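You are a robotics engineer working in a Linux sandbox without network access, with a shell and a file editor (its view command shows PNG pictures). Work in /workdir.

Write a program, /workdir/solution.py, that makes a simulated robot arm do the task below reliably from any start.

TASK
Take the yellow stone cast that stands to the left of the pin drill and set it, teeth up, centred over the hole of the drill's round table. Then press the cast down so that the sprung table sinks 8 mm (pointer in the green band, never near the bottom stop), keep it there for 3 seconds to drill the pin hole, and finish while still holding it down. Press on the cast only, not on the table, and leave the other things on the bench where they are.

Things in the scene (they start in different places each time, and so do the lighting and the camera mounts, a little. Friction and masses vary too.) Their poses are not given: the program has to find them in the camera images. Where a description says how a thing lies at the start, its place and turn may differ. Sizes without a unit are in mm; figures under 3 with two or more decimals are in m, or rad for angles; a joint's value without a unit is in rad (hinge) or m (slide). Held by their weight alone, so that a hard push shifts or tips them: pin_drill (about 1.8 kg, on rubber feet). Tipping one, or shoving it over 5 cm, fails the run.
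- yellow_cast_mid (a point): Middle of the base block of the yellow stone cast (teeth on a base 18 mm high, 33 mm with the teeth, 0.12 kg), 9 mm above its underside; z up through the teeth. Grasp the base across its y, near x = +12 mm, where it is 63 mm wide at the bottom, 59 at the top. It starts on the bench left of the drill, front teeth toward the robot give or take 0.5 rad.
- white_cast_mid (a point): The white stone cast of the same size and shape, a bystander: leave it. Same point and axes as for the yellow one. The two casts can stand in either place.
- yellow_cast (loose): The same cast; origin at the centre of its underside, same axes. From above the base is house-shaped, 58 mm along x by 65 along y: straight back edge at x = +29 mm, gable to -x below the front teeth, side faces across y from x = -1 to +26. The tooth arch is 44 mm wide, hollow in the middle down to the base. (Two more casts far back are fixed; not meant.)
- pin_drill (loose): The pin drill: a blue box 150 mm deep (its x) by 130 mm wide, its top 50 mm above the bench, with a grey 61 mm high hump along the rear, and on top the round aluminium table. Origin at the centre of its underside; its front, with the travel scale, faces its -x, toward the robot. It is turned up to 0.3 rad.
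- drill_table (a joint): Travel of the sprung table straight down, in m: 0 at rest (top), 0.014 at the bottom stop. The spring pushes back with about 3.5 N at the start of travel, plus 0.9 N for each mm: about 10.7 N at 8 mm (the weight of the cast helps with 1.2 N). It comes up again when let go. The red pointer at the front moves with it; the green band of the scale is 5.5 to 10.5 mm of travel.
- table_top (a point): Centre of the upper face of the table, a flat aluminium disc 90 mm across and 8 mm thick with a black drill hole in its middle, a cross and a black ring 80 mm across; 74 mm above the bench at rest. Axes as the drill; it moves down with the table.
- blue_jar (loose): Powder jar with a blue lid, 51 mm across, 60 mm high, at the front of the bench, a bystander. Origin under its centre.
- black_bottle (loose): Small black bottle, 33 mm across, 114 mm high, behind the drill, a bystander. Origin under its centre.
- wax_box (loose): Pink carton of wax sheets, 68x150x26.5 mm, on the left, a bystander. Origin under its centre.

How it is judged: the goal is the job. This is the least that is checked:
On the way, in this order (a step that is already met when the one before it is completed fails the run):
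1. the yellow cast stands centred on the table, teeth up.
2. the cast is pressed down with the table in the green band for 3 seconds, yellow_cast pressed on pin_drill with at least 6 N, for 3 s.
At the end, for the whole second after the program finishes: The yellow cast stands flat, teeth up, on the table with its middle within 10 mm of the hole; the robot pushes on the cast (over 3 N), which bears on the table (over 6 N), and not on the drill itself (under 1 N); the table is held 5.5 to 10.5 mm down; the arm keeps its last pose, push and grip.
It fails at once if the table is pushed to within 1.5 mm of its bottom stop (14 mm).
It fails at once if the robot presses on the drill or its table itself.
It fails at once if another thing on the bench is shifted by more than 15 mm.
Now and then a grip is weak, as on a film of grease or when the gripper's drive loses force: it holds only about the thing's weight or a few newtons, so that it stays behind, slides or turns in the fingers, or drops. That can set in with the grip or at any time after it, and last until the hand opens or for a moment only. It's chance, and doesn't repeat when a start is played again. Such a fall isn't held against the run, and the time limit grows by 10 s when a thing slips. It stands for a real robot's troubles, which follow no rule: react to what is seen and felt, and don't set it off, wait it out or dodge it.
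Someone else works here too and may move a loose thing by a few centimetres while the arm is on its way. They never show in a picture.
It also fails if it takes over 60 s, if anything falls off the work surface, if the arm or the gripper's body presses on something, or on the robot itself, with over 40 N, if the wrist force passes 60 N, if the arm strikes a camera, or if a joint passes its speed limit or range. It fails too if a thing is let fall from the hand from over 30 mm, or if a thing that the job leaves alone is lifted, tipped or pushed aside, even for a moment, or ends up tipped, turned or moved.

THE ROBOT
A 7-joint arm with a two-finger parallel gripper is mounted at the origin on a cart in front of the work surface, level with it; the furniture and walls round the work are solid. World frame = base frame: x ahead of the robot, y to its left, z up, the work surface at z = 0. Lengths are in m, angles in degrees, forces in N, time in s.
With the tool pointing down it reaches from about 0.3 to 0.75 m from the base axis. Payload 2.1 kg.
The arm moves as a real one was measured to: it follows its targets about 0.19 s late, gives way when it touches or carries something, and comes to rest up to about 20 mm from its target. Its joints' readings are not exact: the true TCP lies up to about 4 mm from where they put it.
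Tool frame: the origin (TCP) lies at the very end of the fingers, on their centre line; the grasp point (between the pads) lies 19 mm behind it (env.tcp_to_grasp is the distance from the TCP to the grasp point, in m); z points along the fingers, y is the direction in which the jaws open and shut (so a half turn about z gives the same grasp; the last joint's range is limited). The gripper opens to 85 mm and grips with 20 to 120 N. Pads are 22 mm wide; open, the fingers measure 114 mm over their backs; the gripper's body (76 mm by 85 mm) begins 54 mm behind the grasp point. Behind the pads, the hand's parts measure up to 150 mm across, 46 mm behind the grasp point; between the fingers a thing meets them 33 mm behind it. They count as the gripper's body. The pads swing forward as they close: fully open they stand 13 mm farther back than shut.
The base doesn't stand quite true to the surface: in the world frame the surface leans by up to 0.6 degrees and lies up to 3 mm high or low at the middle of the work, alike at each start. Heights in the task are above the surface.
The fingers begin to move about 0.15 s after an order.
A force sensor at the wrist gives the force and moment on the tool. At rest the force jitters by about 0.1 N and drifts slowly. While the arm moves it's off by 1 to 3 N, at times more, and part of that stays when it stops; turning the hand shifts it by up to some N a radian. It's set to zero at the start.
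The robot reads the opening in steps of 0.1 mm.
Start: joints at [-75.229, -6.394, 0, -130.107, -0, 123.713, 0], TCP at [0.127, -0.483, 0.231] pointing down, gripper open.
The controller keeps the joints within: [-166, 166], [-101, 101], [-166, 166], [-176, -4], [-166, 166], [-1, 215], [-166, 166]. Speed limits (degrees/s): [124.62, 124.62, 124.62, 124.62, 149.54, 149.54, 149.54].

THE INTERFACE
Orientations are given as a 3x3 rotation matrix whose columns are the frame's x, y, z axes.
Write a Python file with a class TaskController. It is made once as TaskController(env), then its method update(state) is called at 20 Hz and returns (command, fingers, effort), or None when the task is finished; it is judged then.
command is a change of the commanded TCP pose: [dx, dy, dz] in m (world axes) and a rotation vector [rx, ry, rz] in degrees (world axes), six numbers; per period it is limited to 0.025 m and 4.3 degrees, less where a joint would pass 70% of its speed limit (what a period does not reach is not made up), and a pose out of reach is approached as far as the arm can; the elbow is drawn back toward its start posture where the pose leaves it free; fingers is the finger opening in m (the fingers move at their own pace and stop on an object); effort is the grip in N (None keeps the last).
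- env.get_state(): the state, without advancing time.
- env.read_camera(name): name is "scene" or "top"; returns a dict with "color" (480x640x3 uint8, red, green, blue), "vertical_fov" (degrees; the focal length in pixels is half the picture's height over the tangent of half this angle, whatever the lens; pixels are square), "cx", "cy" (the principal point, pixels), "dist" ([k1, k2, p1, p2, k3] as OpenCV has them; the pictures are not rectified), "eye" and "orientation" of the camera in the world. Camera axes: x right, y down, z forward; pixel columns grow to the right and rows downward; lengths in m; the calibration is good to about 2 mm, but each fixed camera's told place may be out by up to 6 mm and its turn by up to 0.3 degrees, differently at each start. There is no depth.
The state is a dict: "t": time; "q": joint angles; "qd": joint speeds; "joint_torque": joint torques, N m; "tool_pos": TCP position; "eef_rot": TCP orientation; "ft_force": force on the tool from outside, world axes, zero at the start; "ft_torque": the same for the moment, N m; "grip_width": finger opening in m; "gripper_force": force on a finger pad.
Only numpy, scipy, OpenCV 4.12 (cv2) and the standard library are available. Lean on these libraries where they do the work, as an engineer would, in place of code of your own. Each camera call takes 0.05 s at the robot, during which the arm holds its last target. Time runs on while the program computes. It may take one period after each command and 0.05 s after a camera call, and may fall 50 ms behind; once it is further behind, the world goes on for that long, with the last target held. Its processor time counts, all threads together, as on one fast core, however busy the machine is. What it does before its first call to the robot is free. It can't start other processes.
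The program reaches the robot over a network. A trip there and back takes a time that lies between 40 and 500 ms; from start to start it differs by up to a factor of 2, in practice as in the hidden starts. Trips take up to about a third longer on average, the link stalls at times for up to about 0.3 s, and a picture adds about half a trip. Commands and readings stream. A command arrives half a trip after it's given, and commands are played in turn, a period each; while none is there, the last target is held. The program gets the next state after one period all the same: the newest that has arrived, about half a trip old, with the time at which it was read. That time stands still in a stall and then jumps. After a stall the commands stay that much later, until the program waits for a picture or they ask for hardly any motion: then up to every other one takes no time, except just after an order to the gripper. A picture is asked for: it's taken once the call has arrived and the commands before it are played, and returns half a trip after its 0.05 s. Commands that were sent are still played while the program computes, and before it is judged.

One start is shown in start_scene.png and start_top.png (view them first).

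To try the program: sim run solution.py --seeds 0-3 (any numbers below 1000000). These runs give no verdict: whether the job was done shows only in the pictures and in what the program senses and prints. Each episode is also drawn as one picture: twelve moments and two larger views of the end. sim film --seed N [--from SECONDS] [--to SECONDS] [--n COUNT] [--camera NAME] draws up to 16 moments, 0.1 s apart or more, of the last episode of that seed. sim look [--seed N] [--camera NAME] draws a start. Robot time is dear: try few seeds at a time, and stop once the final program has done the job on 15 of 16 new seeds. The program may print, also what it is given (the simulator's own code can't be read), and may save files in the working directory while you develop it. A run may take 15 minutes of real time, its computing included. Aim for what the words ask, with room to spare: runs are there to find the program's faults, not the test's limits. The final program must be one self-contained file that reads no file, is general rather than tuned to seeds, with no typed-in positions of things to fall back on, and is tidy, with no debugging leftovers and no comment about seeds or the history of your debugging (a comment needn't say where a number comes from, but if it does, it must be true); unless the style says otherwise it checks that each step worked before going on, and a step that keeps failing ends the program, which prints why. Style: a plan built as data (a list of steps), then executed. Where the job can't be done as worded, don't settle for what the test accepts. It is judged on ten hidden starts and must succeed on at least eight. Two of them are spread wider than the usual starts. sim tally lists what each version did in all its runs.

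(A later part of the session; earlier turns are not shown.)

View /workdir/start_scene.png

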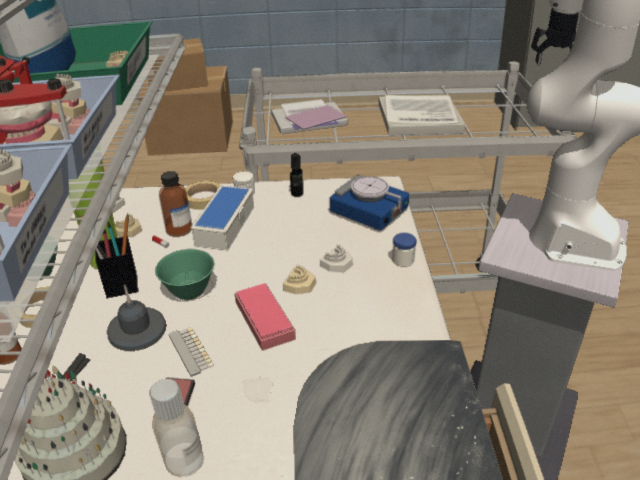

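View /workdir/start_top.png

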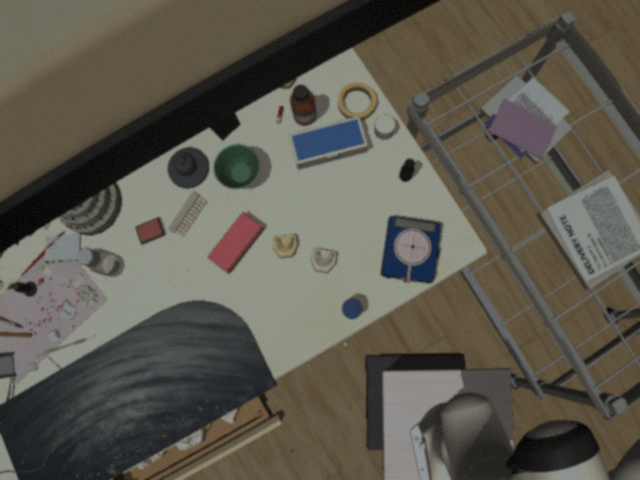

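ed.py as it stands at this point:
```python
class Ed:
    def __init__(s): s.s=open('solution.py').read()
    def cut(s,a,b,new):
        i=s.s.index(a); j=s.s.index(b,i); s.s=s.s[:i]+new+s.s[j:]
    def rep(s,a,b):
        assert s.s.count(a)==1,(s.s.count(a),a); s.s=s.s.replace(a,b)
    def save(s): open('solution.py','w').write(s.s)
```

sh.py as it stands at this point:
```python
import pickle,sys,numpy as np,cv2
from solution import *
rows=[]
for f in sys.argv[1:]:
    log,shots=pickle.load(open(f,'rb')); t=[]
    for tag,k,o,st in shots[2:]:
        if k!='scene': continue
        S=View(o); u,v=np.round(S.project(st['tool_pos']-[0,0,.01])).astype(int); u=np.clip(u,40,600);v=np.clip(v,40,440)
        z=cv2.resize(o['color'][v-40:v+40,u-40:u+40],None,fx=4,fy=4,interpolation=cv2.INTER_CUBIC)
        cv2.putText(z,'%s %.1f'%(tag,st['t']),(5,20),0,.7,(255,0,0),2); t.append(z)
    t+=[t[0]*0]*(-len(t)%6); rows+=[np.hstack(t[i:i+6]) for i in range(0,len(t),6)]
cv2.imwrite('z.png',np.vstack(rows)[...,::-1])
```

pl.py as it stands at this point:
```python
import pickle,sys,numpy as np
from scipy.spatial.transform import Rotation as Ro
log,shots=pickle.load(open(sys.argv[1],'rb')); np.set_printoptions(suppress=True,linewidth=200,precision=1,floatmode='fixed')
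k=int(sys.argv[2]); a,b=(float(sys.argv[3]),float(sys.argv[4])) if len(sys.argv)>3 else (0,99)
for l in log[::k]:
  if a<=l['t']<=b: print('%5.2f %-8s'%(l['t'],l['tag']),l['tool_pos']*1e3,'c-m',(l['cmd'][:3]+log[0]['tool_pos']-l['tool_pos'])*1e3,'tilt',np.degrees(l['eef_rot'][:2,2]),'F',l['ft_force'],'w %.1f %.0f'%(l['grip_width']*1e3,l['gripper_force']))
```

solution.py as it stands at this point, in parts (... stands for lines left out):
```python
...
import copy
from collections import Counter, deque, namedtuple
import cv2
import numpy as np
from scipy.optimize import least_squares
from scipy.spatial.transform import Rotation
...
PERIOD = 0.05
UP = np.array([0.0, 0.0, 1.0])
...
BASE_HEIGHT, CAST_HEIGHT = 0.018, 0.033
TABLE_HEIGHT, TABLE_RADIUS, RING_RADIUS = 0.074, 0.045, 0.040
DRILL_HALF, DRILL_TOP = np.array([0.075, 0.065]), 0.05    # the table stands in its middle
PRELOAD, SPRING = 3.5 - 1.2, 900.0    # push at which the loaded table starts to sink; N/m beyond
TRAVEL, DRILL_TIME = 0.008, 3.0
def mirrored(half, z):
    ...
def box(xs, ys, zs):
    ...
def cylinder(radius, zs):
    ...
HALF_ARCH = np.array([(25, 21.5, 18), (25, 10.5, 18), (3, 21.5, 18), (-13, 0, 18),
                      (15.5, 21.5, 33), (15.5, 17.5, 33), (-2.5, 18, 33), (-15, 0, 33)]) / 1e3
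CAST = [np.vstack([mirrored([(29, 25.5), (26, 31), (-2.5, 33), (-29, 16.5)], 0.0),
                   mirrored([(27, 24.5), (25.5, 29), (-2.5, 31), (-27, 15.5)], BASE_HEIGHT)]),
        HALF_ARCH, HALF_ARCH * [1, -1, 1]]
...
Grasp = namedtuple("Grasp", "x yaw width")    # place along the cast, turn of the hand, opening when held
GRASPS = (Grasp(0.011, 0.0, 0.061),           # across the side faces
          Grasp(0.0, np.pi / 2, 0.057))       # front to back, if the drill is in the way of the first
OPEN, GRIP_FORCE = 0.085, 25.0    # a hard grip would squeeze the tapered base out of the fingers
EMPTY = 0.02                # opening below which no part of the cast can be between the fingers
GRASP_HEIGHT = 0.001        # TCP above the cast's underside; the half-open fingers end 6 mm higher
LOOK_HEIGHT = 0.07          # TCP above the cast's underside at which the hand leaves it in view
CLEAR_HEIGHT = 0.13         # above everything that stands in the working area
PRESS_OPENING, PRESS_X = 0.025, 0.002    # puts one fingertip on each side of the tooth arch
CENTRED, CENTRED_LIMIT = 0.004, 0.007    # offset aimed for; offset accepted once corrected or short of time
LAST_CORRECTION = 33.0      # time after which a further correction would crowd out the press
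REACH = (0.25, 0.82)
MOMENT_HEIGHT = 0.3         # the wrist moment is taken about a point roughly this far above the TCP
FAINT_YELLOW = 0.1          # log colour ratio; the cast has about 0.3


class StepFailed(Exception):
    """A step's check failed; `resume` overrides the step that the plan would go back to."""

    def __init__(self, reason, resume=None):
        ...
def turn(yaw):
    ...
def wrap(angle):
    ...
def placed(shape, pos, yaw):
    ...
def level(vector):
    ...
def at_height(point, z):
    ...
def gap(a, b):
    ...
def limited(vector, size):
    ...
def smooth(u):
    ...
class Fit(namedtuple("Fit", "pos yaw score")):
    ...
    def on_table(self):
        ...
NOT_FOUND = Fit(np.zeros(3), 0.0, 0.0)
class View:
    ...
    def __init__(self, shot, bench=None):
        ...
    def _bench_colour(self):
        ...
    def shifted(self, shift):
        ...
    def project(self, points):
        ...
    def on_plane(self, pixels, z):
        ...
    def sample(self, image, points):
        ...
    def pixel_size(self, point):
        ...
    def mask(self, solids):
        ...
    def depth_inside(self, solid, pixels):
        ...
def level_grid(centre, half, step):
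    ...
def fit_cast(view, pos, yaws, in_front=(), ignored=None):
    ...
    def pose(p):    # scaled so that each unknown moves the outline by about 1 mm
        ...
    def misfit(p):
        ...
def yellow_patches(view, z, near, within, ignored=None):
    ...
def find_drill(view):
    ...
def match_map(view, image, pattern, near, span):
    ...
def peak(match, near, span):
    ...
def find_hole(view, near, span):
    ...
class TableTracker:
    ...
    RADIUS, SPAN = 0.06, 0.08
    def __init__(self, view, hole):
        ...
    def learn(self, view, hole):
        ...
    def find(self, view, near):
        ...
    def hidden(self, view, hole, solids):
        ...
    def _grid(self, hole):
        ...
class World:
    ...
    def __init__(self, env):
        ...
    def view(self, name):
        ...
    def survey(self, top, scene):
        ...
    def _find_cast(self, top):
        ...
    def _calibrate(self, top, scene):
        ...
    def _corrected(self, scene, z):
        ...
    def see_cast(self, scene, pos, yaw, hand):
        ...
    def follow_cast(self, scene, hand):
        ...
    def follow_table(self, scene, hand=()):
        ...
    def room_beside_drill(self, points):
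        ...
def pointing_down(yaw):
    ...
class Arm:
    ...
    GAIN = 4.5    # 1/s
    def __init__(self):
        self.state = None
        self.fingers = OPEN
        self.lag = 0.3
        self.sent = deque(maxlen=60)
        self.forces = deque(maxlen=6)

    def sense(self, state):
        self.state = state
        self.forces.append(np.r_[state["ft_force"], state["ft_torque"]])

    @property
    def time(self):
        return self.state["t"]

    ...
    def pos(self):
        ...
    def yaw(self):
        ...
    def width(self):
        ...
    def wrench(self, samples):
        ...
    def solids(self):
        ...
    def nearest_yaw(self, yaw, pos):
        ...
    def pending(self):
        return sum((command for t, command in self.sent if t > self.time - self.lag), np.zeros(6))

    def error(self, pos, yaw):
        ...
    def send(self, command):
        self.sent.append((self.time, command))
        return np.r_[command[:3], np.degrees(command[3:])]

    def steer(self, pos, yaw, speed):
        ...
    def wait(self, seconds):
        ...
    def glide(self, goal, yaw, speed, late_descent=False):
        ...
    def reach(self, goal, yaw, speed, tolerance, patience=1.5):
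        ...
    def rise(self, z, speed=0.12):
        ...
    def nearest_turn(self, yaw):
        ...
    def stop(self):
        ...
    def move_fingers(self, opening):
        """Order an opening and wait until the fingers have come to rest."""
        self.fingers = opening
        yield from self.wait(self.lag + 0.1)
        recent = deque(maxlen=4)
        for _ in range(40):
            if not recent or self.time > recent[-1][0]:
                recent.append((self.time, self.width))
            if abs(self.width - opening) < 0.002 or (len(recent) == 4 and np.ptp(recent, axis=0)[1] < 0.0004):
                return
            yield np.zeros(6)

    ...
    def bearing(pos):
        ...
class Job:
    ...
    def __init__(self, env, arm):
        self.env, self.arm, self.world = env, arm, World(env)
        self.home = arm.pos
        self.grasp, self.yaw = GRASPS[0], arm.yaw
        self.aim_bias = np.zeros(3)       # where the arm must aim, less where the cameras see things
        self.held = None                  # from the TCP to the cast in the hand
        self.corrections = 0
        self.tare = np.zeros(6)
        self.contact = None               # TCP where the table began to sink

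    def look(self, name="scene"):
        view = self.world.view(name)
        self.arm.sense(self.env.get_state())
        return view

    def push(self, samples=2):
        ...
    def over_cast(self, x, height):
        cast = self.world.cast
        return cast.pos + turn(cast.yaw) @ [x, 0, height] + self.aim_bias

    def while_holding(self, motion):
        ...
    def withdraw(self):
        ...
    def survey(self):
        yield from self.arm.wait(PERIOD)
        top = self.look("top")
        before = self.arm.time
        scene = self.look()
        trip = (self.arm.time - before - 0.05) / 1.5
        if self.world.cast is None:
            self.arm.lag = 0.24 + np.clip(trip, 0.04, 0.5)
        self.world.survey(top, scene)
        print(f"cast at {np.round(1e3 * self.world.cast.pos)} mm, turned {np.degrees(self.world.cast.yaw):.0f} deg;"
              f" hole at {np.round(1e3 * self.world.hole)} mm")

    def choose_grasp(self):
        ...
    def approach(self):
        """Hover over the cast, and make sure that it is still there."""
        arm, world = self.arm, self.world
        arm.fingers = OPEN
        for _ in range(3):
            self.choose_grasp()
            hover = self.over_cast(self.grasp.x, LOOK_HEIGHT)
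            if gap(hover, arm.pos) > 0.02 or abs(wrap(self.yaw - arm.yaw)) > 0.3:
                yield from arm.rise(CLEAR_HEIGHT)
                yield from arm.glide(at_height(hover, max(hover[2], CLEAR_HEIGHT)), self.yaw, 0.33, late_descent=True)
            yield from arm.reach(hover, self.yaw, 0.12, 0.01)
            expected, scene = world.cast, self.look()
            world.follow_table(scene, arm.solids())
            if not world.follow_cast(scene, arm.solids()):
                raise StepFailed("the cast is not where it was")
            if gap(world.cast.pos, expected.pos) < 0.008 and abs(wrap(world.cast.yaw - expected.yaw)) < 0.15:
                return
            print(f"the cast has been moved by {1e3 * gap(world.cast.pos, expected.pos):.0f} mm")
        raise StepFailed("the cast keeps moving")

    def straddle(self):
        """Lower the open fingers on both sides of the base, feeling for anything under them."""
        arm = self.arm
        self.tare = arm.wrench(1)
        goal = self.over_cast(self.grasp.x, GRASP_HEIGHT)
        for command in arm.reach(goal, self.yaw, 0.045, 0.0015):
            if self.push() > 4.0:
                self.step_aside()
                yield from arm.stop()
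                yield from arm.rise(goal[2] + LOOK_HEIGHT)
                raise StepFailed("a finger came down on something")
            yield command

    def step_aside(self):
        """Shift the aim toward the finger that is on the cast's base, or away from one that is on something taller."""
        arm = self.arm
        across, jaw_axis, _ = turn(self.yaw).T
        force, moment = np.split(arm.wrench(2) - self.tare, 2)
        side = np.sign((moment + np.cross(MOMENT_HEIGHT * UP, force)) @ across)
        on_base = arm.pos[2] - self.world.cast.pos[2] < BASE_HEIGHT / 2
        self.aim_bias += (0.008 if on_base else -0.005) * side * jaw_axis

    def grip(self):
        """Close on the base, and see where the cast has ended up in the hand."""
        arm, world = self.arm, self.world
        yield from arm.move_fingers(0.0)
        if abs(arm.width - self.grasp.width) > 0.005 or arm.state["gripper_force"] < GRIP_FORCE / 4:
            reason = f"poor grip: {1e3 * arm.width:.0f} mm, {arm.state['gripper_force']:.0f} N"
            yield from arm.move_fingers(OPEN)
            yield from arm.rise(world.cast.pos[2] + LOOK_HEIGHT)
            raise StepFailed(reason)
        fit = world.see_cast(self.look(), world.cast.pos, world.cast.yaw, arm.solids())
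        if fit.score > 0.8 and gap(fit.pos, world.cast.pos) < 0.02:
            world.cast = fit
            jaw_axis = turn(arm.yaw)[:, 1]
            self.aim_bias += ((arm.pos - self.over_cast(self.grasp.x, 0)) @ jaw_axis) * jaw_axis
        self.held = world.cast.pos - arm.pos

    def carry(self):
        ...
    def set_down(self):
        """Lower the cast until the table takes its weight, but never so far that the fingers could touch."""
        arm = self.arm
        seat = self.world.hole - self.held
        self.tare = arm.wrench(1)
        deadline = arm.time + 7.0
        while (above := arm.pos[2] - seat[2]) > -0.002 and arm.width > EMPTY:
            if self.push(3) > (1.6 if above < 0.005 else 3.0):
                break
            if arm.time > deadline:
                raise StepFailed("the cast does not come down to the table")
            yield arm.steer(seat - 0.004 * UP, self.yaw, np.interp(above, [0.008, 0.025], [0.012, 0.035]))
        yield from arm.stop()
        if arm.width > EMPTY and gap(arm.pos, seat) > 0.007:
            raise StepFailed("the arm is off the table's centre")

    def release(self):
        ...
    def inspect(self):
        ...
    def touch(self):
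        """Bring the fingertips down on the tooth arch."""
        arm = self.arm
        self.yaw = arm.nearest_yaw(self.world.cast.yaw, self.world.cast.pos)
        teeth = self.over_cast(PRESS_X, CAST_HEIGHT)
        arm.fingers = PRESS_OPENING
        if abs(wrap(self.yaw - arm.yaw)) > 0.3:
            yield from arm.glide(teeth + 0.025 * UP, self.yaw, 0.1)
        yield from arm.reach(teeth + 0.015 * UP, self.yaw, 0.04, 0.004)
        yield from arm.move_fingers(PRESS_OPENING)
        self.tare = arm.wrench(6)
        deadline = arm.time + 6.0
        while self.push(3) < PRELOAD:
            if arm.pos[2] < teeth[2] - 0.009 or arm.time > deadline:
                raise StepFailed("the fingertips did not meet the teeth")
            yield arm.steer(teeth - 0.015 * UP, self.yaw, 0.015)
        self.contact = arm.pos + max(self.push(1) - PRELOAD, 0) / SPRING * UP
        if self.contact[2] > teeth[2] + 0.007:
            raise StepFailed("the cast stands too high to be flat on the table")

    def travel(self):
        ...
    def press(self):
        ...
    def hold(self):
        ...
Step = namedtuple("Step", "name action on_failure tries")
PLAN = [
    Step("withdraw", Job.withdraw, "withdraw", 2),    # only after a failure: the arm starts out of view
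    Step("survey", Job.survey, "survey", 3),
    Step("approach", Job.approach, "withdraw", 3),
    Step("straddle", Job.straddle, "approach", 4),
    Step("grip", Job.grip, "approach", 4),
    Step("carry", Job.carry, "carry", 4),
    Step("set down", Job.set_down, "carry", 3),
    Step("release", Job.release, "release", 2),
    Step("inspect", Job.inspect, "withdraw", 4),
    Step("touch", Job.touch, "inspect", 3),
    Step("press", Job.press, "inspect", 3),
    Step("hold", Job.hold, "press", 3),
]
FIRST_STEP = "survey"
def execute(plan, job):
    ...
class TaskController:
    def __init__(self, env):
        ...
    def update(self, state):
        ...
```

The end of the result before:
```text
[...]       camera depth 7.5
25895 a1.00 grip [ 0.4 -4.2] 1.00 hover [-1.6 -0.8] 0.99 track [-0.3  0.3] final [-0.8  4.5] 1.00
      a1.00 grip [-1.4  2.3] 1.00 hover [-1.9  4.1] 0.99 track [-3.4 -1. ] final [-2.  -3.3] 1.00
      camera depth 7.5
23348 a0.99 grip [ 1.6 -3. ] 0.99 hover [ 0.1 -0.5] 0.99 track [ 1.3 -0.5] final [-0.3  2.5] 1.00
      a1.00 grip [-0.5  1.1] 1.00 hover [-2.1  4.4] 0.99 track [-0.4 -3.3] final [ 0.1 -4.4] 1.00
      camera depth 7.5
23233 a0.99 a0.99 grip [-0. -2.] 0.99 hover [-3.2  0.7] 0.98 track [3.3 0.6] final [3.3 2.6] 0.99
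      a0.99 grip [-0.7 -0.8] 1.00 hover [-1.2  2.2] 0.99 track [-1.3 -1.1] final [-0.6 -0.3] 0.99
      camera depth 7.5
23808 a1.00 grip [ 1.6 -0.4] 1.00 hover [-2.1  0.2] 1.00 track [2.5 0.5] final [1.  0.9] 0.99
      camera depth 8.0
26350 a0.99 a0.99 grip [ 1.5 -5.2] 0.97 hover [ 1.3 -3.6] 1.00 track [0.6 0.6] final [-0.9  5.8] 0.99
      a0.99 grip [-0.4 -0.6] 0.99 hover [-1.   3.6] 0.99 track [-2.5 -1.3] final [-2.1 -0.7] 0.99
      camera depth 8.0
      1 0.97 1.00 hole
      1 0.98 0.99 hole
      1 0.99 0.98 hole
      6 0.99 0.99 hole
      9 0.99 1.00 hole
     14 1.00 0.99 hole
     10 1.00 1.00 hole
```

```bash
cd /workdir; python3 - <<'E'
from ed import Ed
e=Ed()
e.rep('''        deadline = arm.time + 7.0
        while (above := arm.pos[2] - seat[2]) > -0.002 and arm.width > EMPTY:
            if self.push(3) > (1.6 if above < 0.005 else 3.0):
                break
            if arm.time > deadline:
                raise StepFailed("the cast does not come down to the table")
            yield arm.steer(seat - 0.004 * UP, self.yaw, np.interp(above, [0.008, 0.025], [0.012, 0.035]))
''','''        start = arm.time
        while (above := arm.pos[2] - seat[2]) > -0.002 and arm.width > EMPTY:
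            if self.push(3) > (1.6 if above < 0.005 else 3.0):
                break
            if arm.time > start + 8.0:
                raise StepFailed("the cast does not come down to the table")
            lined_up = gap(arm.pos, seat) < 0.0015 or arm.time > start + 3.5
            aim = -0.004 if lined_up else min(above, 0.005)
            yield arm.steer(seat + aim * UP, self.yaw, np.interp(above, [0.008, 0.025], [0.012, 0.035]))
''')
e.rep('CENTRED, CENTRED_LIMIT = 0.004, 0.007','CENTRED, CENTRED_LIMIT = 0.005, 0.007')
e.save()
E
cat > inj1.py <<'E'

_oi=Job.__init__
def _i(s,*a): _oi(s,*a); s.aim_bias=np.array([0,.018,0])
Job.__init__=_i
_T2=TaskController
class TaskController(_T2):
    n=0
    def update(s,st):
        r=_T2.update(s,st)
        if r is not None and _TAG[0]=='carry':
            s.n+=1
            if 22<=s.n<27: return r[0],.075,r[2]
        return r
E
cat solution.py tail.py inj1.py > dev1.py; (cat solution.py tail.py; echo 'GRASPS=GRASPS[::-1]') > dev2.py; sim run dev1.py --seeds 21; sim run dev2.py --seeds 18
```

```text
seed 21: ran (18.92 s, 0.31 s of it while the program computed)
  peaks (forces smoothed over 0.04 s; joint_speed as a share of its limit): {'wrist_N': 10.95, 'joint_speed': 0.33}
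  printed:
    cast at [467. 378.   0.] mm, turned -24 deg; hole at [488.  79.  74.] mm
      # lag 0.30 {'top': [-2.1, -3.2], 'bench': [0.3, 7.8], 'table': [-1.1, 6.8]}
    6.5 s, straddle: a finger came down on something
    9.2 s, straddle: a finger came down on something
    13.0 s, straddle: a finger came down on something
    the cast has been moved by 8 mm
    17.4 s, straddle: a finger came down on something
    giving up: 'straddle' failed 4 times
      # data/r_25609_25457.pkl [('survey', 0.0), ('approach', 0.3), ('straddle', 4.7), ('approach', 6.5), ('straddle', 6.9), ('approach', 9.2), ('straddle', 10.4), ('approach', 13.0), ('straddle', 14.7)]
seed 21 drawn, picture: /workdir/pics/film_12_21.png
1 run
seed 18: ran (31.38 s, 0.33 s of it while the program computed)
  peaks (forces smoothed over 0.04 s; joint_speed as a share of its limit): {'wrist_N': 9.01, 'joint_speed': 0.45}; upsets: ['yellow_cast was moved 35 mm at 4.2 s']
  printed:
    cast at [430. 337.   0.] mm, turned 19 deg; hole at [403. 216.  74.] mm
      # lag 0.30 {'top': [-2.4, -1.0], 'bench': [3.1, 0.8], 'table': [3.6, -1.0]}
    the cast has been moved by 35 mm
      # grip tcp [460.5 353.8   1.9] w 54.8 held [-0.7  0.1 -1.9] bias [0.6 0.2 0. ] push 2.4 score 1.00
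      # set down tcp [403.3 215.9  76.5] w 54.8 held [-0.7  0.1 -1.9] bias [0.6 0.2 0. ] push 2.4 score 1.00
    the cast stands 1.6 mm from the hole
      # touch tcp [404.4 219.5 105.2] w 24.9 held [-0.7  0.1 -1.9] bias [0.6 0.2 0. ] push 3.2 score 0.99
    held at 7.9 mm with 9.1 N
    done after 29.9 s
      # data/r_22798_25341.pkl [('survey', 0.0), ('approach', 0.3), ('straddle', 9.4), ('grip', 11.5), ('carry', 12.2), ('set down', 15.6), ('release', 18.5), ('inspect', 18.9), ('touch', 19.9), ('press', 24.9), ('hold', 26.3)]
seed 18 drawn, picture: /workdir/pics/film_13_18.png
1 run
```

```bash
cd /workdir; python3 - <<'E'
import pickle,numpy as np
np.set_printoptions(suppress=True,precision=2,linewidth=200)
log,_=pickle.load(open('data/r_25609_25457.pkl','rb'))
for l in log:
    if l['tag']=='straddle' and (l['tool_pos'][2]<.012 or l['ft_force'][2]>2): print('%.2f'%l['t'],l['tool_pos']*1e3,l['ft_force'],l['ft_torque'],round(l['grip_width']*1e3,1))
E
python3 sh.py data/r_25609_25457.pkl data/r_22798_25341.pkl; python3 pl.py data/r_22798_25341.pkl 3 3 10
```

View /workdir/z.png

```text
5.94 [477.44 392.5   17.32] [-1.93  0.01 11.32] [-0.66  0.76 -0.09] 85.1
5.99 [477.43 392.6   17.4 ] [-2.45 -1.54  9.66] [-0.78  0.78 -0.07] 85.1
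6.05 [477.37 392.66  17.44] [-2.45 -1.59 10.58] [-0.84  0.76 -0.06] 85.1
6.10 [477.31 392.62  17.34] [-1.89 -0.89 11.23] [-0.82  0.7  -0.06] 85.1
6.14 [477.35 392.77  17.66] [-2.18 -1.39  7.1 ] [-0.77  0.58 -0.03] 85.1
6.24 [477.4  392.96  18.17] [-0.7  -0.34  2.05] [-0.21  0.07  0.02] 84.9
8.54 [478.01 395.92  18.22] [-0.13  0.4   2.02] [-0.13  0.06 -0.01] 84.9
8.59 [478.63 396.34  18.17] [-0.05 -0.62  2.71] [-0.12  0.01  0.  ] 85.1
8.64 [479.27 396.86  18.07] [-3.21 -2.5  10.48] [-1.19  1.14 -0.09] 85.1
8.68 [479.39 396.93  18.1 ] [-1.82 -1.55  7.33] [-0.77  0.66 -0.03] 85.1
8.74 [479.42 396.91  18.04] [-2.63 -2.04  8.79] [-0.92  0.83 -0.05] 85.1
8.79 [479.42 396.89  18.01] [-2.67 -2.03  9.44] [-0.94  0.85 -0.05] 85.1
8.83 [479.42 396.87  17.98] [-2.53 -2.03  9.97] [-0.93  0.85 -0.06] 85.1
8.89 [479.53 396.95  18.05] [-3.3  -2.93  9.22] [-1.15  1.04 -0.07] 85.1
8.93 [479.76 397.13  18.24] [-0.72 -0.91  3.3 ] [-0.41  0.29 -0.02] 85.1
8.98 [479.88 397.25  18.31] [-0.96 -0.54  2.08] [-0.38  0.3  -0.02] 85.1
12.24 [476.99 392.15   9.99] [0.07 0.71 0.6 ] [-0.05 -0.02 -0.02] 84.9
12.29 [477.34 392.42   7.99] [0.16 0.13 0.34] [-0.05 -0.01 -0.02] 84.9
12.33 [477.61 392.63   6.48] [ 0.07 -0.09 -0.03] [-0.05 -0.03 -0.01] 84.9
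12.38 [477.98 392.88   5.14] [-5.56 -3.54 18.42] [-2.01  1.98 -0.12] 85.1
12.43 [478.7  393.42   5.63] [ 0.49 -0.02  0.34] [-0.05 -0.04 -0.  ] 84.9
12.49 [479.08 393.69   5.4 ] [-1.59 -0.73  5.2 ] [-0.55  0.57 -0.08] 84.9
12.54 [479.22 393.79   5.44] [-0.65 -0.37  2.49] [-0.35  0.3  -0.05] 84.9
12.58 [479.25 393.81   5.43] [-1.09 -0.88  3.25] [-0.48  0.42 -0.03] 84.9
12.63 [479.38 393.9    5.53] [-0.42 -0.11  0.31] [-0.15  0.07 -0.02] 84.9
12.68 [479.48 393.99   5.62] [-0.37  0.28 -0.14] [-0.12  0.06 -0.01] 84.9
12.73 [479.77 394.2    5.87] [-0.02  0.07 -0.18] [-0.12  0.05 -0.01] 84.9
12.79 [480.71 394.88   6.66] [-0.24  0.52 -0.8 ] [-0.15  0.07  0.01] 84.9
12.83 [481.87 395.75   7.81] [ 0.23 -0.02 -1.08] [-0.14  0.05 -0.01] 84.9
12.89 [483.84 397.23  10.72] [ 0.46 -0.84 -1.52] [-0.12  0.03  0.01] 84.9
16.53 [480.5  395.42  11.81] [ 0.34  0.17 -0.24] [-0.07 -0.02 -0.01] 84.9
16.58 [480.46 395.45   9.69] [ 0.14 -0.56 -0.21] [-0.06 -0.03  0.01] 84.9
16.64 [480.44 395.48   7.38] [0.01 0.06 0.44] [-0.08 -0.04  0.02] 84.9
16.69 [480.43 395.51   5.61] [ 0.43 -0.03  0.11] [-0.06  0.   -0.02] 84.9
16.73 [480.59 395.62   5.11] [-3.91 -2.73  8.59] [-1.03  1.08 -0.12] 85.1
16.78 [481.17 396.05   5.5 ] [0.01 0.13 0.94] [-0.07  0.01 -0.03] 84.9
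16.83 [481.26 396.12   5.36] [-1.33 -0.75  4.81] [-0.5   0.39 -0.05] 84.9
16.88 [481.29 396.14   5.39] [-1.14 -0.82  3.94] [-0.47  0.31 -0.03] 84.9
16.93 [481.3  396.13   5.38] [-1.13 -0.87  3.87] [-0.44  0.34 -0.03] 84.9
16.98 [481.31 396.14   5.39] [-1.3  -0.72  3.74] [-0.46  0.37 -0.04] 84.9
17.04 [481.38 396.17   5.45] [-0.76 -0.62  2.77] [-0.37  0.27 -0.04] 84.9
17.09 [481.57 396.29   5.6 ] [-0.23  0.13  0.36] [-0.12  0.03 -0.  ] 84.9
17.14 [482.03 396.68   6.02] [-0.04 -0.06  0.43] [-0.11  0.04  0.  ] 84.9
17.19 [483.07 397.6    7.03] [ 0.73 -0.14 -0.03] [-0.11  0.02 -0.01] 84.9
17.23 [484.37 398.74   8.61] [0.12 0.42 0.29] [-0.1   0.01 -0.01] 84.9
 3.14 approach [ 513.1 -116.1  211.2] c-m [ 32.2 190.4 -19.6] tilt [-0.1  0.7] F [ 1.8 -1.7  0.1] w 84.9 0
 3.29 approach [527.3 -56.9 206.9] c-m [ 13.4 182.0 -23.0] tilt [-0.1  1.1] F [-0.1 -0.1  2.5] w 84.9 0
 3.44 approach [535.0  -1.9 201.5] c-m [ -2.5 173.9 -25.8] tilt [-0.2  1.4] F [1.7 0.3 1.3] w 84.9 0
 3.59 approach [537.3  50.8 194.8] c-m [-15.8 163.3 -27.5] tilt [-0.3  1.3] F [ 0.7 -0.8  0.6] w 84.9 0
 3.74 approach [534.6 102.1 187.3] c-m [-26.0 148.7 -27.8] tilt [-0.5  1.1] F [ 0.7 -1.4 -0.9] w 84.9 0
 3.88 approach [528.1 147.5 179.7] c-m [-34.5 132.9 -27.7] tilt [-0.5  0.8] F [-0.1  0.2 -0.3] w 84.9 0
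 4.04 approach [517.6 193.7 171.0] c-m [-38.1 109.8 -25.4] tilt [-0.4  0.4] F [-1.0  1.3 -0.4] w 84.9 0
 4.19 approach [505.5 232.2 162.8] c-m [-38.8  87.1 -22.2] tilt [-0.4  0.2] F [ 2.6 -0.4 -2.4] w 84.9 0
 4.33 approach [492.7 263.3 155.3] c-m [-35.8  64.5 -18.1] tilt [-0.3  0.1] F [ 0.9 -1.4  1.5] w 84.9 0
 4.49 approach [477.8 292.1 148.3] c-m [-26.2  37.2 -12.4] tilt [-0.3  0.1] F [0.5 1.0 1.3] w 84.9 0
 4.64 approach [465.3 313.5 143.5] c-m [-27.2  27.1 -25.7] tilt [-0.4  0.2] F [1.7 0.0 0.1] w 84.9 0
 4.79 approach [456.0 327.0 140.0] c-m [-25.0  14.8 -40.2] tilt [-0.4  0.2] F [ 0.6 -1.0 -0.5] w 84.9 0
 4.93 approach [450.6 332.1 136.6] c-m [-24.0  10.2 -54.8] tilt [-0.3  0.1] F [ 0.8 -0.1  0.3] w 84.9 0
 5.08 approach [444.0 336.6 129.1] c-m [-22.3   6.9 -64.4] tilt [-0.1  0.2] F [ 1.0 -0.4  0.6] w 84.9 0
 5.23 approach [432.4 342.7 113.3] c-m [-10.1  -2.0 -62.2] tilt [0.1 0.1] F [ 0.5 -0.2  0.2] w 84.9 0
 5.39 approach [424.5 343.3  93.3] c-m [  0.5  -4.5 -47.2] tilt [0.1 0.0] F [-0.4  0.4  0.5] w 84.9 0
 5.54 approach [420.5 342.3  74.7] c-m [  7.5  -4.5 -28.4] tilt [0.1 0.0] F [ 0.2 -0.2 -0.1] w 84.9 0
 5.69 approach [418.7 340.5  58.5] c-m [13.4 -3.9 -7.4] tilt [-0.1  0.0] F [ 1.0 -0.6 -0.3] w 84.9 0
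 5.84 approach [420.3 337.4  48.2] c-m [14.8 -0.6 10.4] tilt [-0.2 -0.0] F [ 0.0  0.2 -0.6] w 84.9 0
 5.99 approach [422.8 334.1  44.6] c-m [14.5  4.0 22.4] tilt [-0.0 -0.3] F [ 0.2 -0.3 -0.1] w 84.9 0
 6.14 approach [426.2 332.0  44.6] c-m [12.3  8.0 30.3] tilt [ 0.3 -0.5] F [ 0.1 -0.5 -0.2] w 84.9 0
 6.29 approach [431.6 332.9  47.3] c-m [ 6.1  8.5 34.2] tilt [ 0.7 -0.3] F [-0.1 -0.1 -0.8] w 84.9 0
 6.43 approach [436.7 336.1  52.4] c-m [-1.4  5.3 34.0] tilt [1.1 0.2] F [-0.3 -0.4  0.5] w 84.9 0
 6.58 approach [440.0 339.0  59.9] c-m [-7.8  1.6 28.9] tilt [1.4 0.6] F [ 0.5 -0.5 -0.6] w 84.9 0
 6.74 approach [440.7 341.3  68.3] c-m [-11.9  -2.1  20.7] tilt [1.4 0.7] F [ 1.2 -0.3 -0.4] w 84.9 0
 7.40 approach [431.8 341.5  80.4] c-m [-3.7 -2.7 13.0] tilt [ 0.2 -0.3] F [ 0.4 -0.3  0.1] w 84.9 0
 7.56 approach [431.8 341.1  80.3] c-m [-3.0 -2.0 31.8] tilt [ 0.2 -0.3] F [ 0.6 -0.5 -0.2] w 84.9 0
 7.70 approach [431.3 340.3  83.2] c-m [-2.0 -0.7 49.8] tilt [-0.1 -0.3] F [ 0.1 -0.2 -1.3] w 84.9 0
 7.85 approach [432.1 340.1  97.4] c-m [-2.5  0.1 45.5] tilt [-0.2 -0.4] F [ 1.8 -0.5 -0.9] w 84.9 0
 8.01 approach [433.9 341.0 120.5] c-m [ 0.7  1.5 22.1] tilt [ 0.0 -0.3] F [ 1.3 -1.5 -0.1] w 84.9 0
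 8.16 approach [434.4 341.7 135.6] c-m [10.7  5.7  4.3] tilt [ 0.4 -0.2] F [0.2 0.3 1.9] w 84.9 0
 8.31 approach [436.4 342.0 138.9] c-m [18.3  9.9 -1.8] tilt [ 0.6 -0.1] F [-0.0 -0.6 -0.0] w 84.9 0
 8.45 approach [442.2 343.1 139.3] c-m [ 15.5  11.1 -10.2] tilt [ 0.6 -0.1] F [ 0.4 -0.3  0.0] w 84.9 0
 8.61 approach [451.3 346.4 137.0] c-m [  9.9  10.5 -25.9] tilt [ 0.5 -0.1] F [ 1.5 -0.6  0.3] w 84.9 0
 8.76 approach [455.3 348.4 128.9] c-m [  7.1   9.9 -35.7] tilt [ 0.1 -0.3] F [ 0.5 -0.3  0.6] w 84.9 0
 8.91 approach [455.1 349.1 113.2] c-m [  9.3  10.7 -33.4] tilt [-0.9 -0.8] F [ 0.3 -0.1 -0.2] w 84.9 0
 9.06 approach [456.0 351.1  94.5] c-m [  9.9   9.6 -20.3] tilt [-1.2 -0.7] F [0.8 0.7 0.2] w 84.9 0
 9.20 approach [457.4 352.8  79.6] c-m [ 9.2  7.9 -6.4] tilt [-1.1 -0.5] F [ 0.5 -1.2 -1.7] w 84.9 0
 9.52 straddle [460.8 354.6  70.9] c-m [ 5.9  5.9 -4.4] tilt [-0.6 -0.2] F [ 0.6 -0.6  0.1] w 84.9 0
 9.67 straddle [461.8 355.3  71.1] c-m [  4.5   4.6 -11.3] tilt [-0.4 -0.1] F [ 0.8 -0.3  0.6] w 84.9 0
 9.82 straddle [463.1 356.1  68.0] c-m [  2.4   3.1 -15.0] tilt [-0.1  0.0] F [ 0.8  0.2 -0.1] w 84.9 0
 9.96 straddle [463.5 356.2  61.7] c-m [  1.2   2.3 -15.4] tilt [-0.1  0.0] F [ 1.3 -0.0  0.6] w 84.9 0
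```

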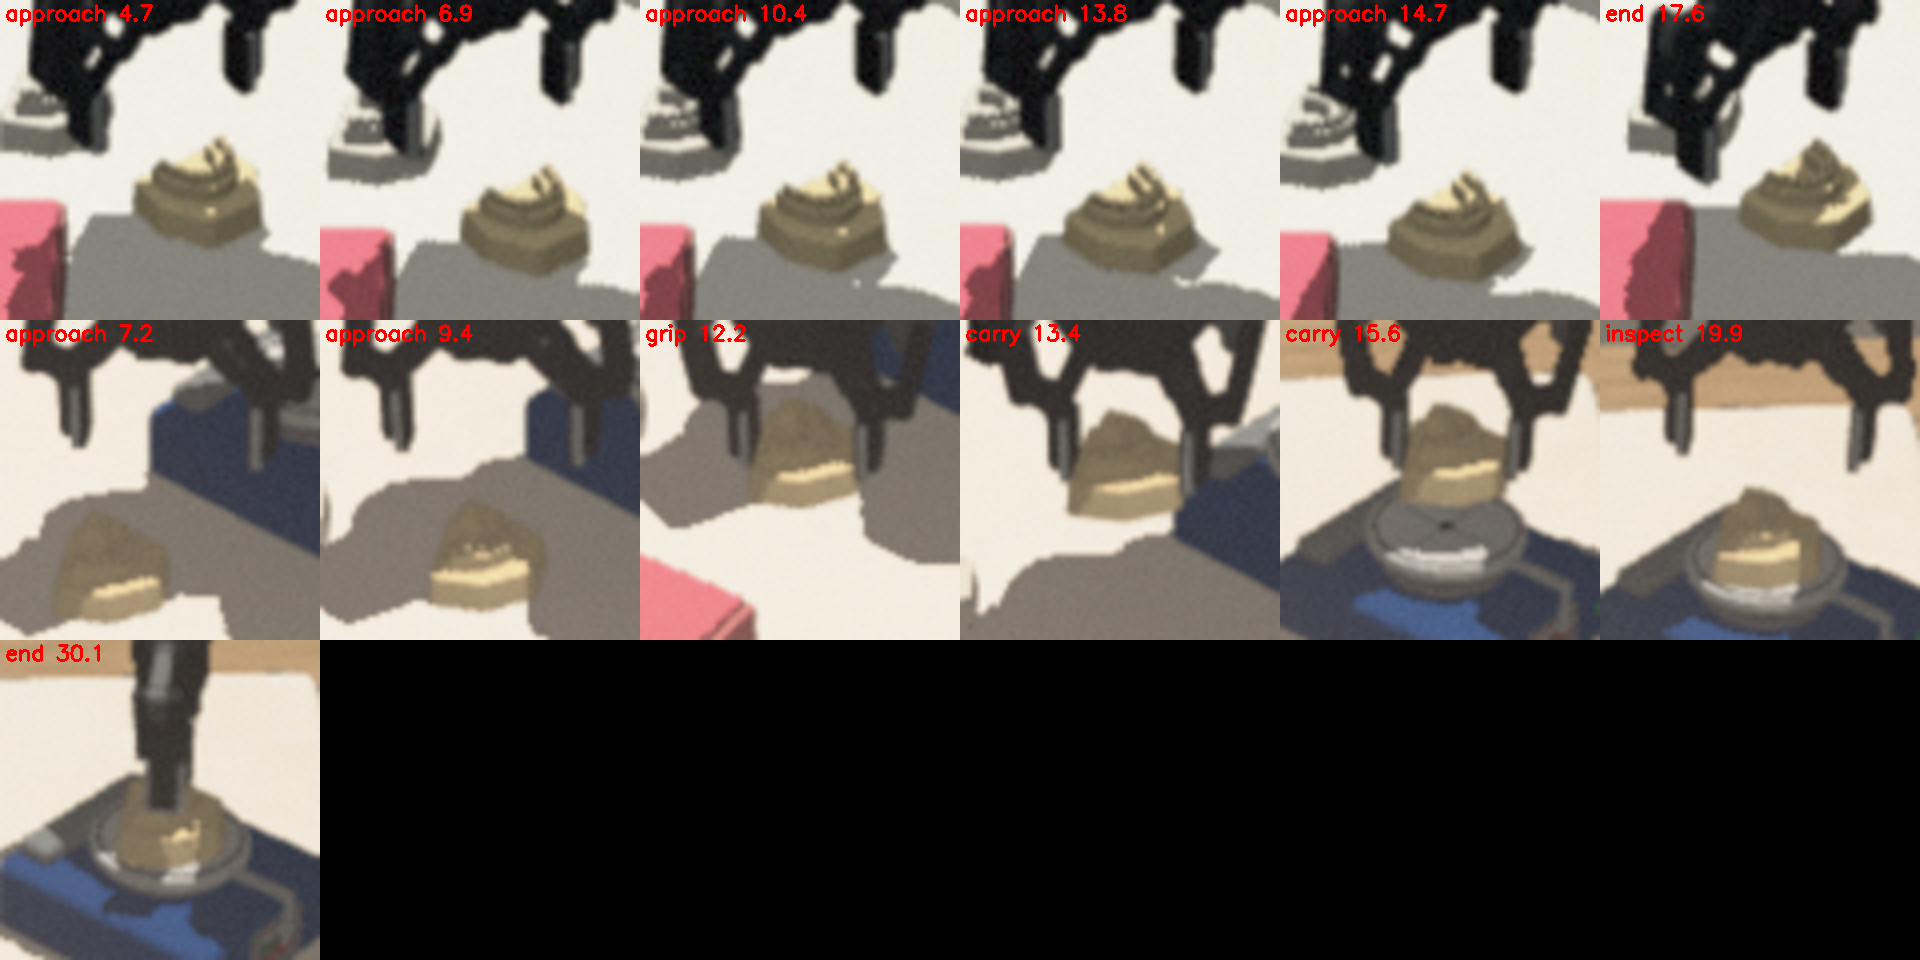

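```bash
cd /workdir; python3 - <<'E'
import pickle,numpy as np,glob
from solution import *
np.set_printoptions(suppress=True,precision=2,linewidth=200)
for f in glob.glob('data/r_*'):
    log,sh=pickle.load(open(f,'rb')); t=np.array([l['t'] for l in log]); d=np.diff(t); pt=np.array([s[3]['t'] for s in sh])
    print(f[7:12],[(round(float(t[i]),1),round(float(d[i]),2)) for i in np.nonzero(d>.11)[0] if np.abs(pt-t[i+1]).min()>.15])
log,sh=pickle.load(open('data/r_22798_25341.pkl','rb')); print(np.array([l['t'] for l in log[:110]]))
log,sh=pickle.load(open('data/r_25609_25457.pkl','rb')); w=World(None); S=View(sh[1][2]); w.survey(View(sh[0][2]),S); arm=Arm()
for tag,k,o,st in sh[2:]:
    arm.sense(st); w.follow_cast(View(o,S.bench),arm.solids()); print(st['t'],w.cast.pos*1e3,np.degrees(w.cast.yaw),(arm.pos-w.cast.pos)@turn(w.cast.yaw)*1e3)
E
```

```text
26350 [(0.0, 0.57), (2.1, 0.18), (4.0, 0.47), (6.4, 0.22), (23.6, 0.26), (27.0, 0.12), (29.4, 0.21), (30.1, 0.19)]
22798 [(0.0, 0.52), (2.3, 0.29), (6.8, 0.56)]
24315 [(0.0, 0.72), (4.6, 0.47), (9.6, 0.15), (16.8, 0.17), (19.0, 0.2)]
23808 [(0.0, 0.63), (2.7, 0.19), (7.0, 0.12), (12.9, 0.12)]
25678 [(0.0, 0.59)]
25895 [(0.0, 0.66), (4.0, 0.22), (16.0, 0.12)]
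25839 [(0.0, 0.56), (7.3, 0.13), (14.9, 0.25)]
23233 [(0.0, 0.54), (2.2, 0.25), (11.0, 0.25), (14.8, 0.12), (17.6, 0.17), (20.5, 0.26), (26.1, 0.18)]
23348 [(0.0, 0.77), (2.3, 0.12), (8.1, 0.15), (9.3, 0.15), (27.4, 0.21)]
25609 [(0.0, 0.55), (0.6, 0.21), (7.4, 0.15), (9.8, 0.26), (10.6, 0.12)]
[0.   0.02 0.54 0.58 0.64 0.69 0.74 0.79 0.84 0.89 0.94 0.97 1.04 1.09 1.14 1.19 1.24 1.29 1.33 1.39 1.44 1.49 1.54 1.58 1.64 1.69 1.73 1.79 1.84 1.89 1.94 1.99 2.03 2.09 2.14 2.19 2.24 2.29 2.3
 2.3  2.3  2.3  2.3  2.59 2.62 2.69 2.74 2.79 2.84 2.88 2.94 2.99 3.04 3.09 3.14 3.19 3.24 3.29 3.34 3.39 3.44 3.48 3.54 3.59 3.64 3.69 3.74 3.79 3.84 3.88 3.92 3.99 4.04 4.09 4.14 4.19 4.24 4.29
 4.33 4.39 4.44 4.49 4.54 4.58 4.64 4.69 4.74 4.79 4.84 4.89 4.93 4.99 5.04 5.08 5.14 5.19 5.23 5.28 5.34 5.39 5.43 5.47 5.54 5.59 5.63 5.69 5.72 5.78 5.84 5.89]
4.7 [467.06 378.3    0.  ] -23.54878745492817 [ 2.07 22.69 58.69]
6.8833 [467.3  378.68   0.  ] -23.31991053332719 [ 6.41 22.97 72.59]
10.4333 [468.57 379.64   0.  ] -22.425418758743486 [ 2.62 13.16 70.17]
13.8083 [473.63 385.93   0.  ] -11.787952932120579 [ 2.2   2.18 67.95]
14.7417 [473.73 385.93   0.  ] -11.543114049851422 [ 2.82  4.23 72.1 ]
17.5917 [475.15 388.01   0.  ] -9.280549072876854 [13.22 18.44 56.43]
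```

```bash
cd /workdir; python3 - <<'E'
from ed import Ed
e=Ed()
e.rep('''        self.lag = 0.3
''','''        self.lag = 0.3       # from giving a command to reading its effect
        self.late = 0.0      # what stalls of the link have added to that
        self.clock = 0.0     # follows the state's time, but runs on through a stall
''')
e.rep('''    def sense(self, state):
        self.state = state
''','''    def sense(self, state, after_picture=False):
        """Take in a state. Waiting for a picture lets the commands catch up."""
        self.state = state
        self.clock = state["t"] if after_picture else max(self.clock + PERIOD, state["t"])
        self.late = 0.0 if after_picture else max(self.late, self.clock - state["t"])
''')
e.rep('''        return sum((command for t, command in self.sent if t > self.time - self.lag), np.zeros(6))''','''        shown = self.time - self.lag - self.late
        return sum((command for t, command in self.sent if t > shown), np.zeros(6))''')
e.rep('self.sent.append((self.time, command))','self.sent.append((self.clock, command))')
e.rep('self.arm.sense(self.env.get_state())','self.arm.sense(self.env.get_state(), after_picture=True)')
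e.rep('''        yield from self.wait(self.lag + 0.1)
''','''        ordered = self.clock
        while self.time < ordered + self.lag + self.late + 0.05:
            yield np.zeros(6)
''')
e.rep('0.24 + np.clip','0.23 + np.clip')
e.cut('    def straddle','    def grip','''    def straddle(self):
        """Lower the open fingers on both sides of the base, feeling for anything under them."""
        arm = self.arm
        self.tare = arm.wrench(6)
        goal = self.over_cast(self.grasp.x, GRASP_HEIGHT)
        for command in arm.reach(goal, self.yaw, 0.04, 0.0015):
            if self.push() > 4.0:
                yield from arm.stop()
                self.nudge += self.way_off_obstacle()
                yield from arm.rise(goal[2] + LOOK_HEIGHT)
                raise StepFailed("a finger came down on something")
            yield command

    def way_off_obstacle(self):
        """A shift toward the finger that touches if it is at a height of the cast, else away from it."""
        across, jaw_axis, _ = turn(self.yaw).T
        force, moment = np.split(self.arm.wrench(3) - self.tare, 2)
        side = np.sign((moment + np.cross(MOMENT_HEIGHT * UP, force)) @ across)
        tips = self.arm.pos[2] + OPEN_SETBACK - self.world.cast.pos[2]
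        on_cast = min(abs(tips - BASE_HEIGHT), abs(tips - CAST_HEIGHT)) < 0.004
        return (0.008 if on_cast else -0.004) * side * jaw_axis

''')
e.rep('MOMENT_HEIGHT = 0.3  ','OPEN_SETBACK = 0.013        # of the fully open fingertips behind the TCP\nMOMENT_HEIGHT = 0.27 ')
e.rep('''@ [x, 0, height] + self.aim_bias''','''@ [x, 0, height] + self.aim_bias + self.nudge''')
e.rep('''        self.held = None ''','''        self.nudge = np.zeros(3)          # added to that after a finger has met something
        self.held = None ''')
e.rep('''            if gap(world.cast.pos, expected.pos) < 0.008 and abs(wrap(world.cast.yaw - expected.yaw)) < 0.15:
                return
            print(f"the cast has been moved by {1e3 * gap(world.cast.pos, expected.pos):.0f} mm")
''','''            moved = gap(world.cast.pos, expected.pos)
            if moved < 0.008 and abs(wrap(world.cast.yaw - expected.yaw)) < 0.15:
                self.choose_grasp()
                return
            print(f"the cast has been moved by {1e3 * moved:.0f} mm")
            if moved > 0.014:
                self.nudge = np.zeros(3)
''')
e.rep('''            world.cast = fit
            jaw_axis''','''            world.cast, self.nudge = fit, np.zeros(3)
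            jaw_axis''')
e.rep('''        self.tare = arm.wrench(1)
        start''','''        self.tare = arm.wrench(6)
        start''')
e.save()
E
sed -i 's/0,.018,0/0,.013,0/' inj1.py; cat solution.py tail.py inj1.py > dev1.py; sim run dev1.py --seeds 21-22
```

```text
seed 21: ran (39.86 s, 0.33 s of it while the program computed)
  peaks (forces smoothed over 0.04 s; joint_speed as a share of its limit): {'wrist_N': 9.51, 'joint_speed': 0.34}
  printed:
    cast at [467. 378.   0.] mm, turned -24 deg; hole at [488.  79.  74.] mm
      # lag 0.29 {'top': [-2.1, -3.2], 'bench': [0.3, 7.8], 'table': [-1.1, 6.8]}
    7.4 s, straddle: a finger came down on something
      # grip tcp [478.4 381.3   3.5] w 60.7 held [-4.6  5.7 -3.5] bias [-5.2 -0.2  0. ] push 3.7 score 0.99
    14.3 s, carry: the cast slipped out of the fingers
    cast at [467. 381.   0.] mm, turned -24 deg; hole at [488.  79.  74.] mm
      # lag 0.29 {'top': [-2.1, -3.2], 'bench': [0.3, 7.9], 'table': [-1.1, 6.8]}
      # grip tcp [471.8 377.1   2.3] w 62.2 held [-4.   5.5 -2.3] bias [-5.3 -0.6  0. ] push 2.5 score 0.99
      # set down tcp [492.7  73.4  78.4] w 60.3 held [-4.   5.5 -2.3] bias [-5.3 -0.6  0. ] push 2.6 score 0.99
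    the cast stands 2.4 mm from the hole
      # touch tcp [481.1  79.  104.6] w 25.1 held [-4.   5.5 -2.3] bias [-5.3 -0.6  0. ] push 2.7 score 1.00
    held at 7.7 mm with 9.2 N
    done after 38.4 s
      # data/r_25609_25457.pkl [('survey', 0.0), ('approach', 0.3), ('straddle', 4.7), ('approach', 7.4), ('straddle', 8.1), ('grip', 11.2), ('carry', 12.2), ('withdraw', 14.3), ('survey', 16.7), ('approach', 17.1), ('straddle', 20.3), ('grip', 22.6), ('carry', 23.3), ('set down', 27.2), ('release', 28.7), ('inspect', 29.1), ('touch', 30.2), ('press', 33.2), ('hold', 34.8)]
seed 22: ran (40.38 s, 0.38 s of it while the program computed)
  peaks (forces smoothed over 0.04 s; joint_speed as a share of its limit): {'wrist_N': 9.47, 'joint_speed': 0.32}
  printed:
    cast at [416. 396.   0.] mm, turned 16 deg; hole at [529.  95.  74.] mm
      # lag 0.33 {'top': [-2.9, 1.0], 'bench': [6.6, -6.8], 'table': [8.1, -12.0]}
      # grip tcp [428.2 412.4   2.1] w 61.0 held [-13.5  -3.6  -2.1] bias [3.6 1.3 0. ] push 6.7 score 0.99
    11.4 s, carry: the cast slipped out of the fingers
    cast at [447. 382.   0.] mm, turned 2 deg; hole at [529.  95.  74.] mm
      # lag 0.33 {'top': [-2.9, 1.0], 'bench': [6.9, -6.9], 'table': [8.1, -12.0]}
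      # grip tcp [461.  383.5   1.5] w 61.2 held [-13.1  -1.2  -1.5] bias [3.6 0.2 0. ] push 3.7 score 1.00
      # set down tcp [543.1  96.5  75.4] w 61.2 held [-13.1  -1.2  -1.5] bias [3.6 0.2 0. ] push 1.7 score 1.00
    the cast stands 0.5 mm from the hole
      # touch tcp [533.7  94.7 104.5] w 24.9 held [-13.1  -1.2  -1.5] bias [3.6 0.2 0. ] push 2.7 score 1.00
    held at 7.8 mm with 9.2 N
    done after 38.8 s
      # data/r_25948_25781.pkl [('survey', 0.0), ('approach', 0.4), ('straddle', 4.7), ('grip', 8.0), ('carry', 9.2), ('withdraw', 11.4), ('survey', 14.1), ('approach', 14.6), ('straddle', 17.9), ('grip', 21.2), ('carry', 22.2), ('set down', 26.2), ('release', 28.0), ('inspect', 28.5), ('touch', 29.9), ('press', 33.1), ('hold', 35.2)]
seed 21 drawn, picture: /workdir/pics/film_15_21.png
seed 22 drawn, picture: /workdir/pics/film_15_22.png
2 run
```

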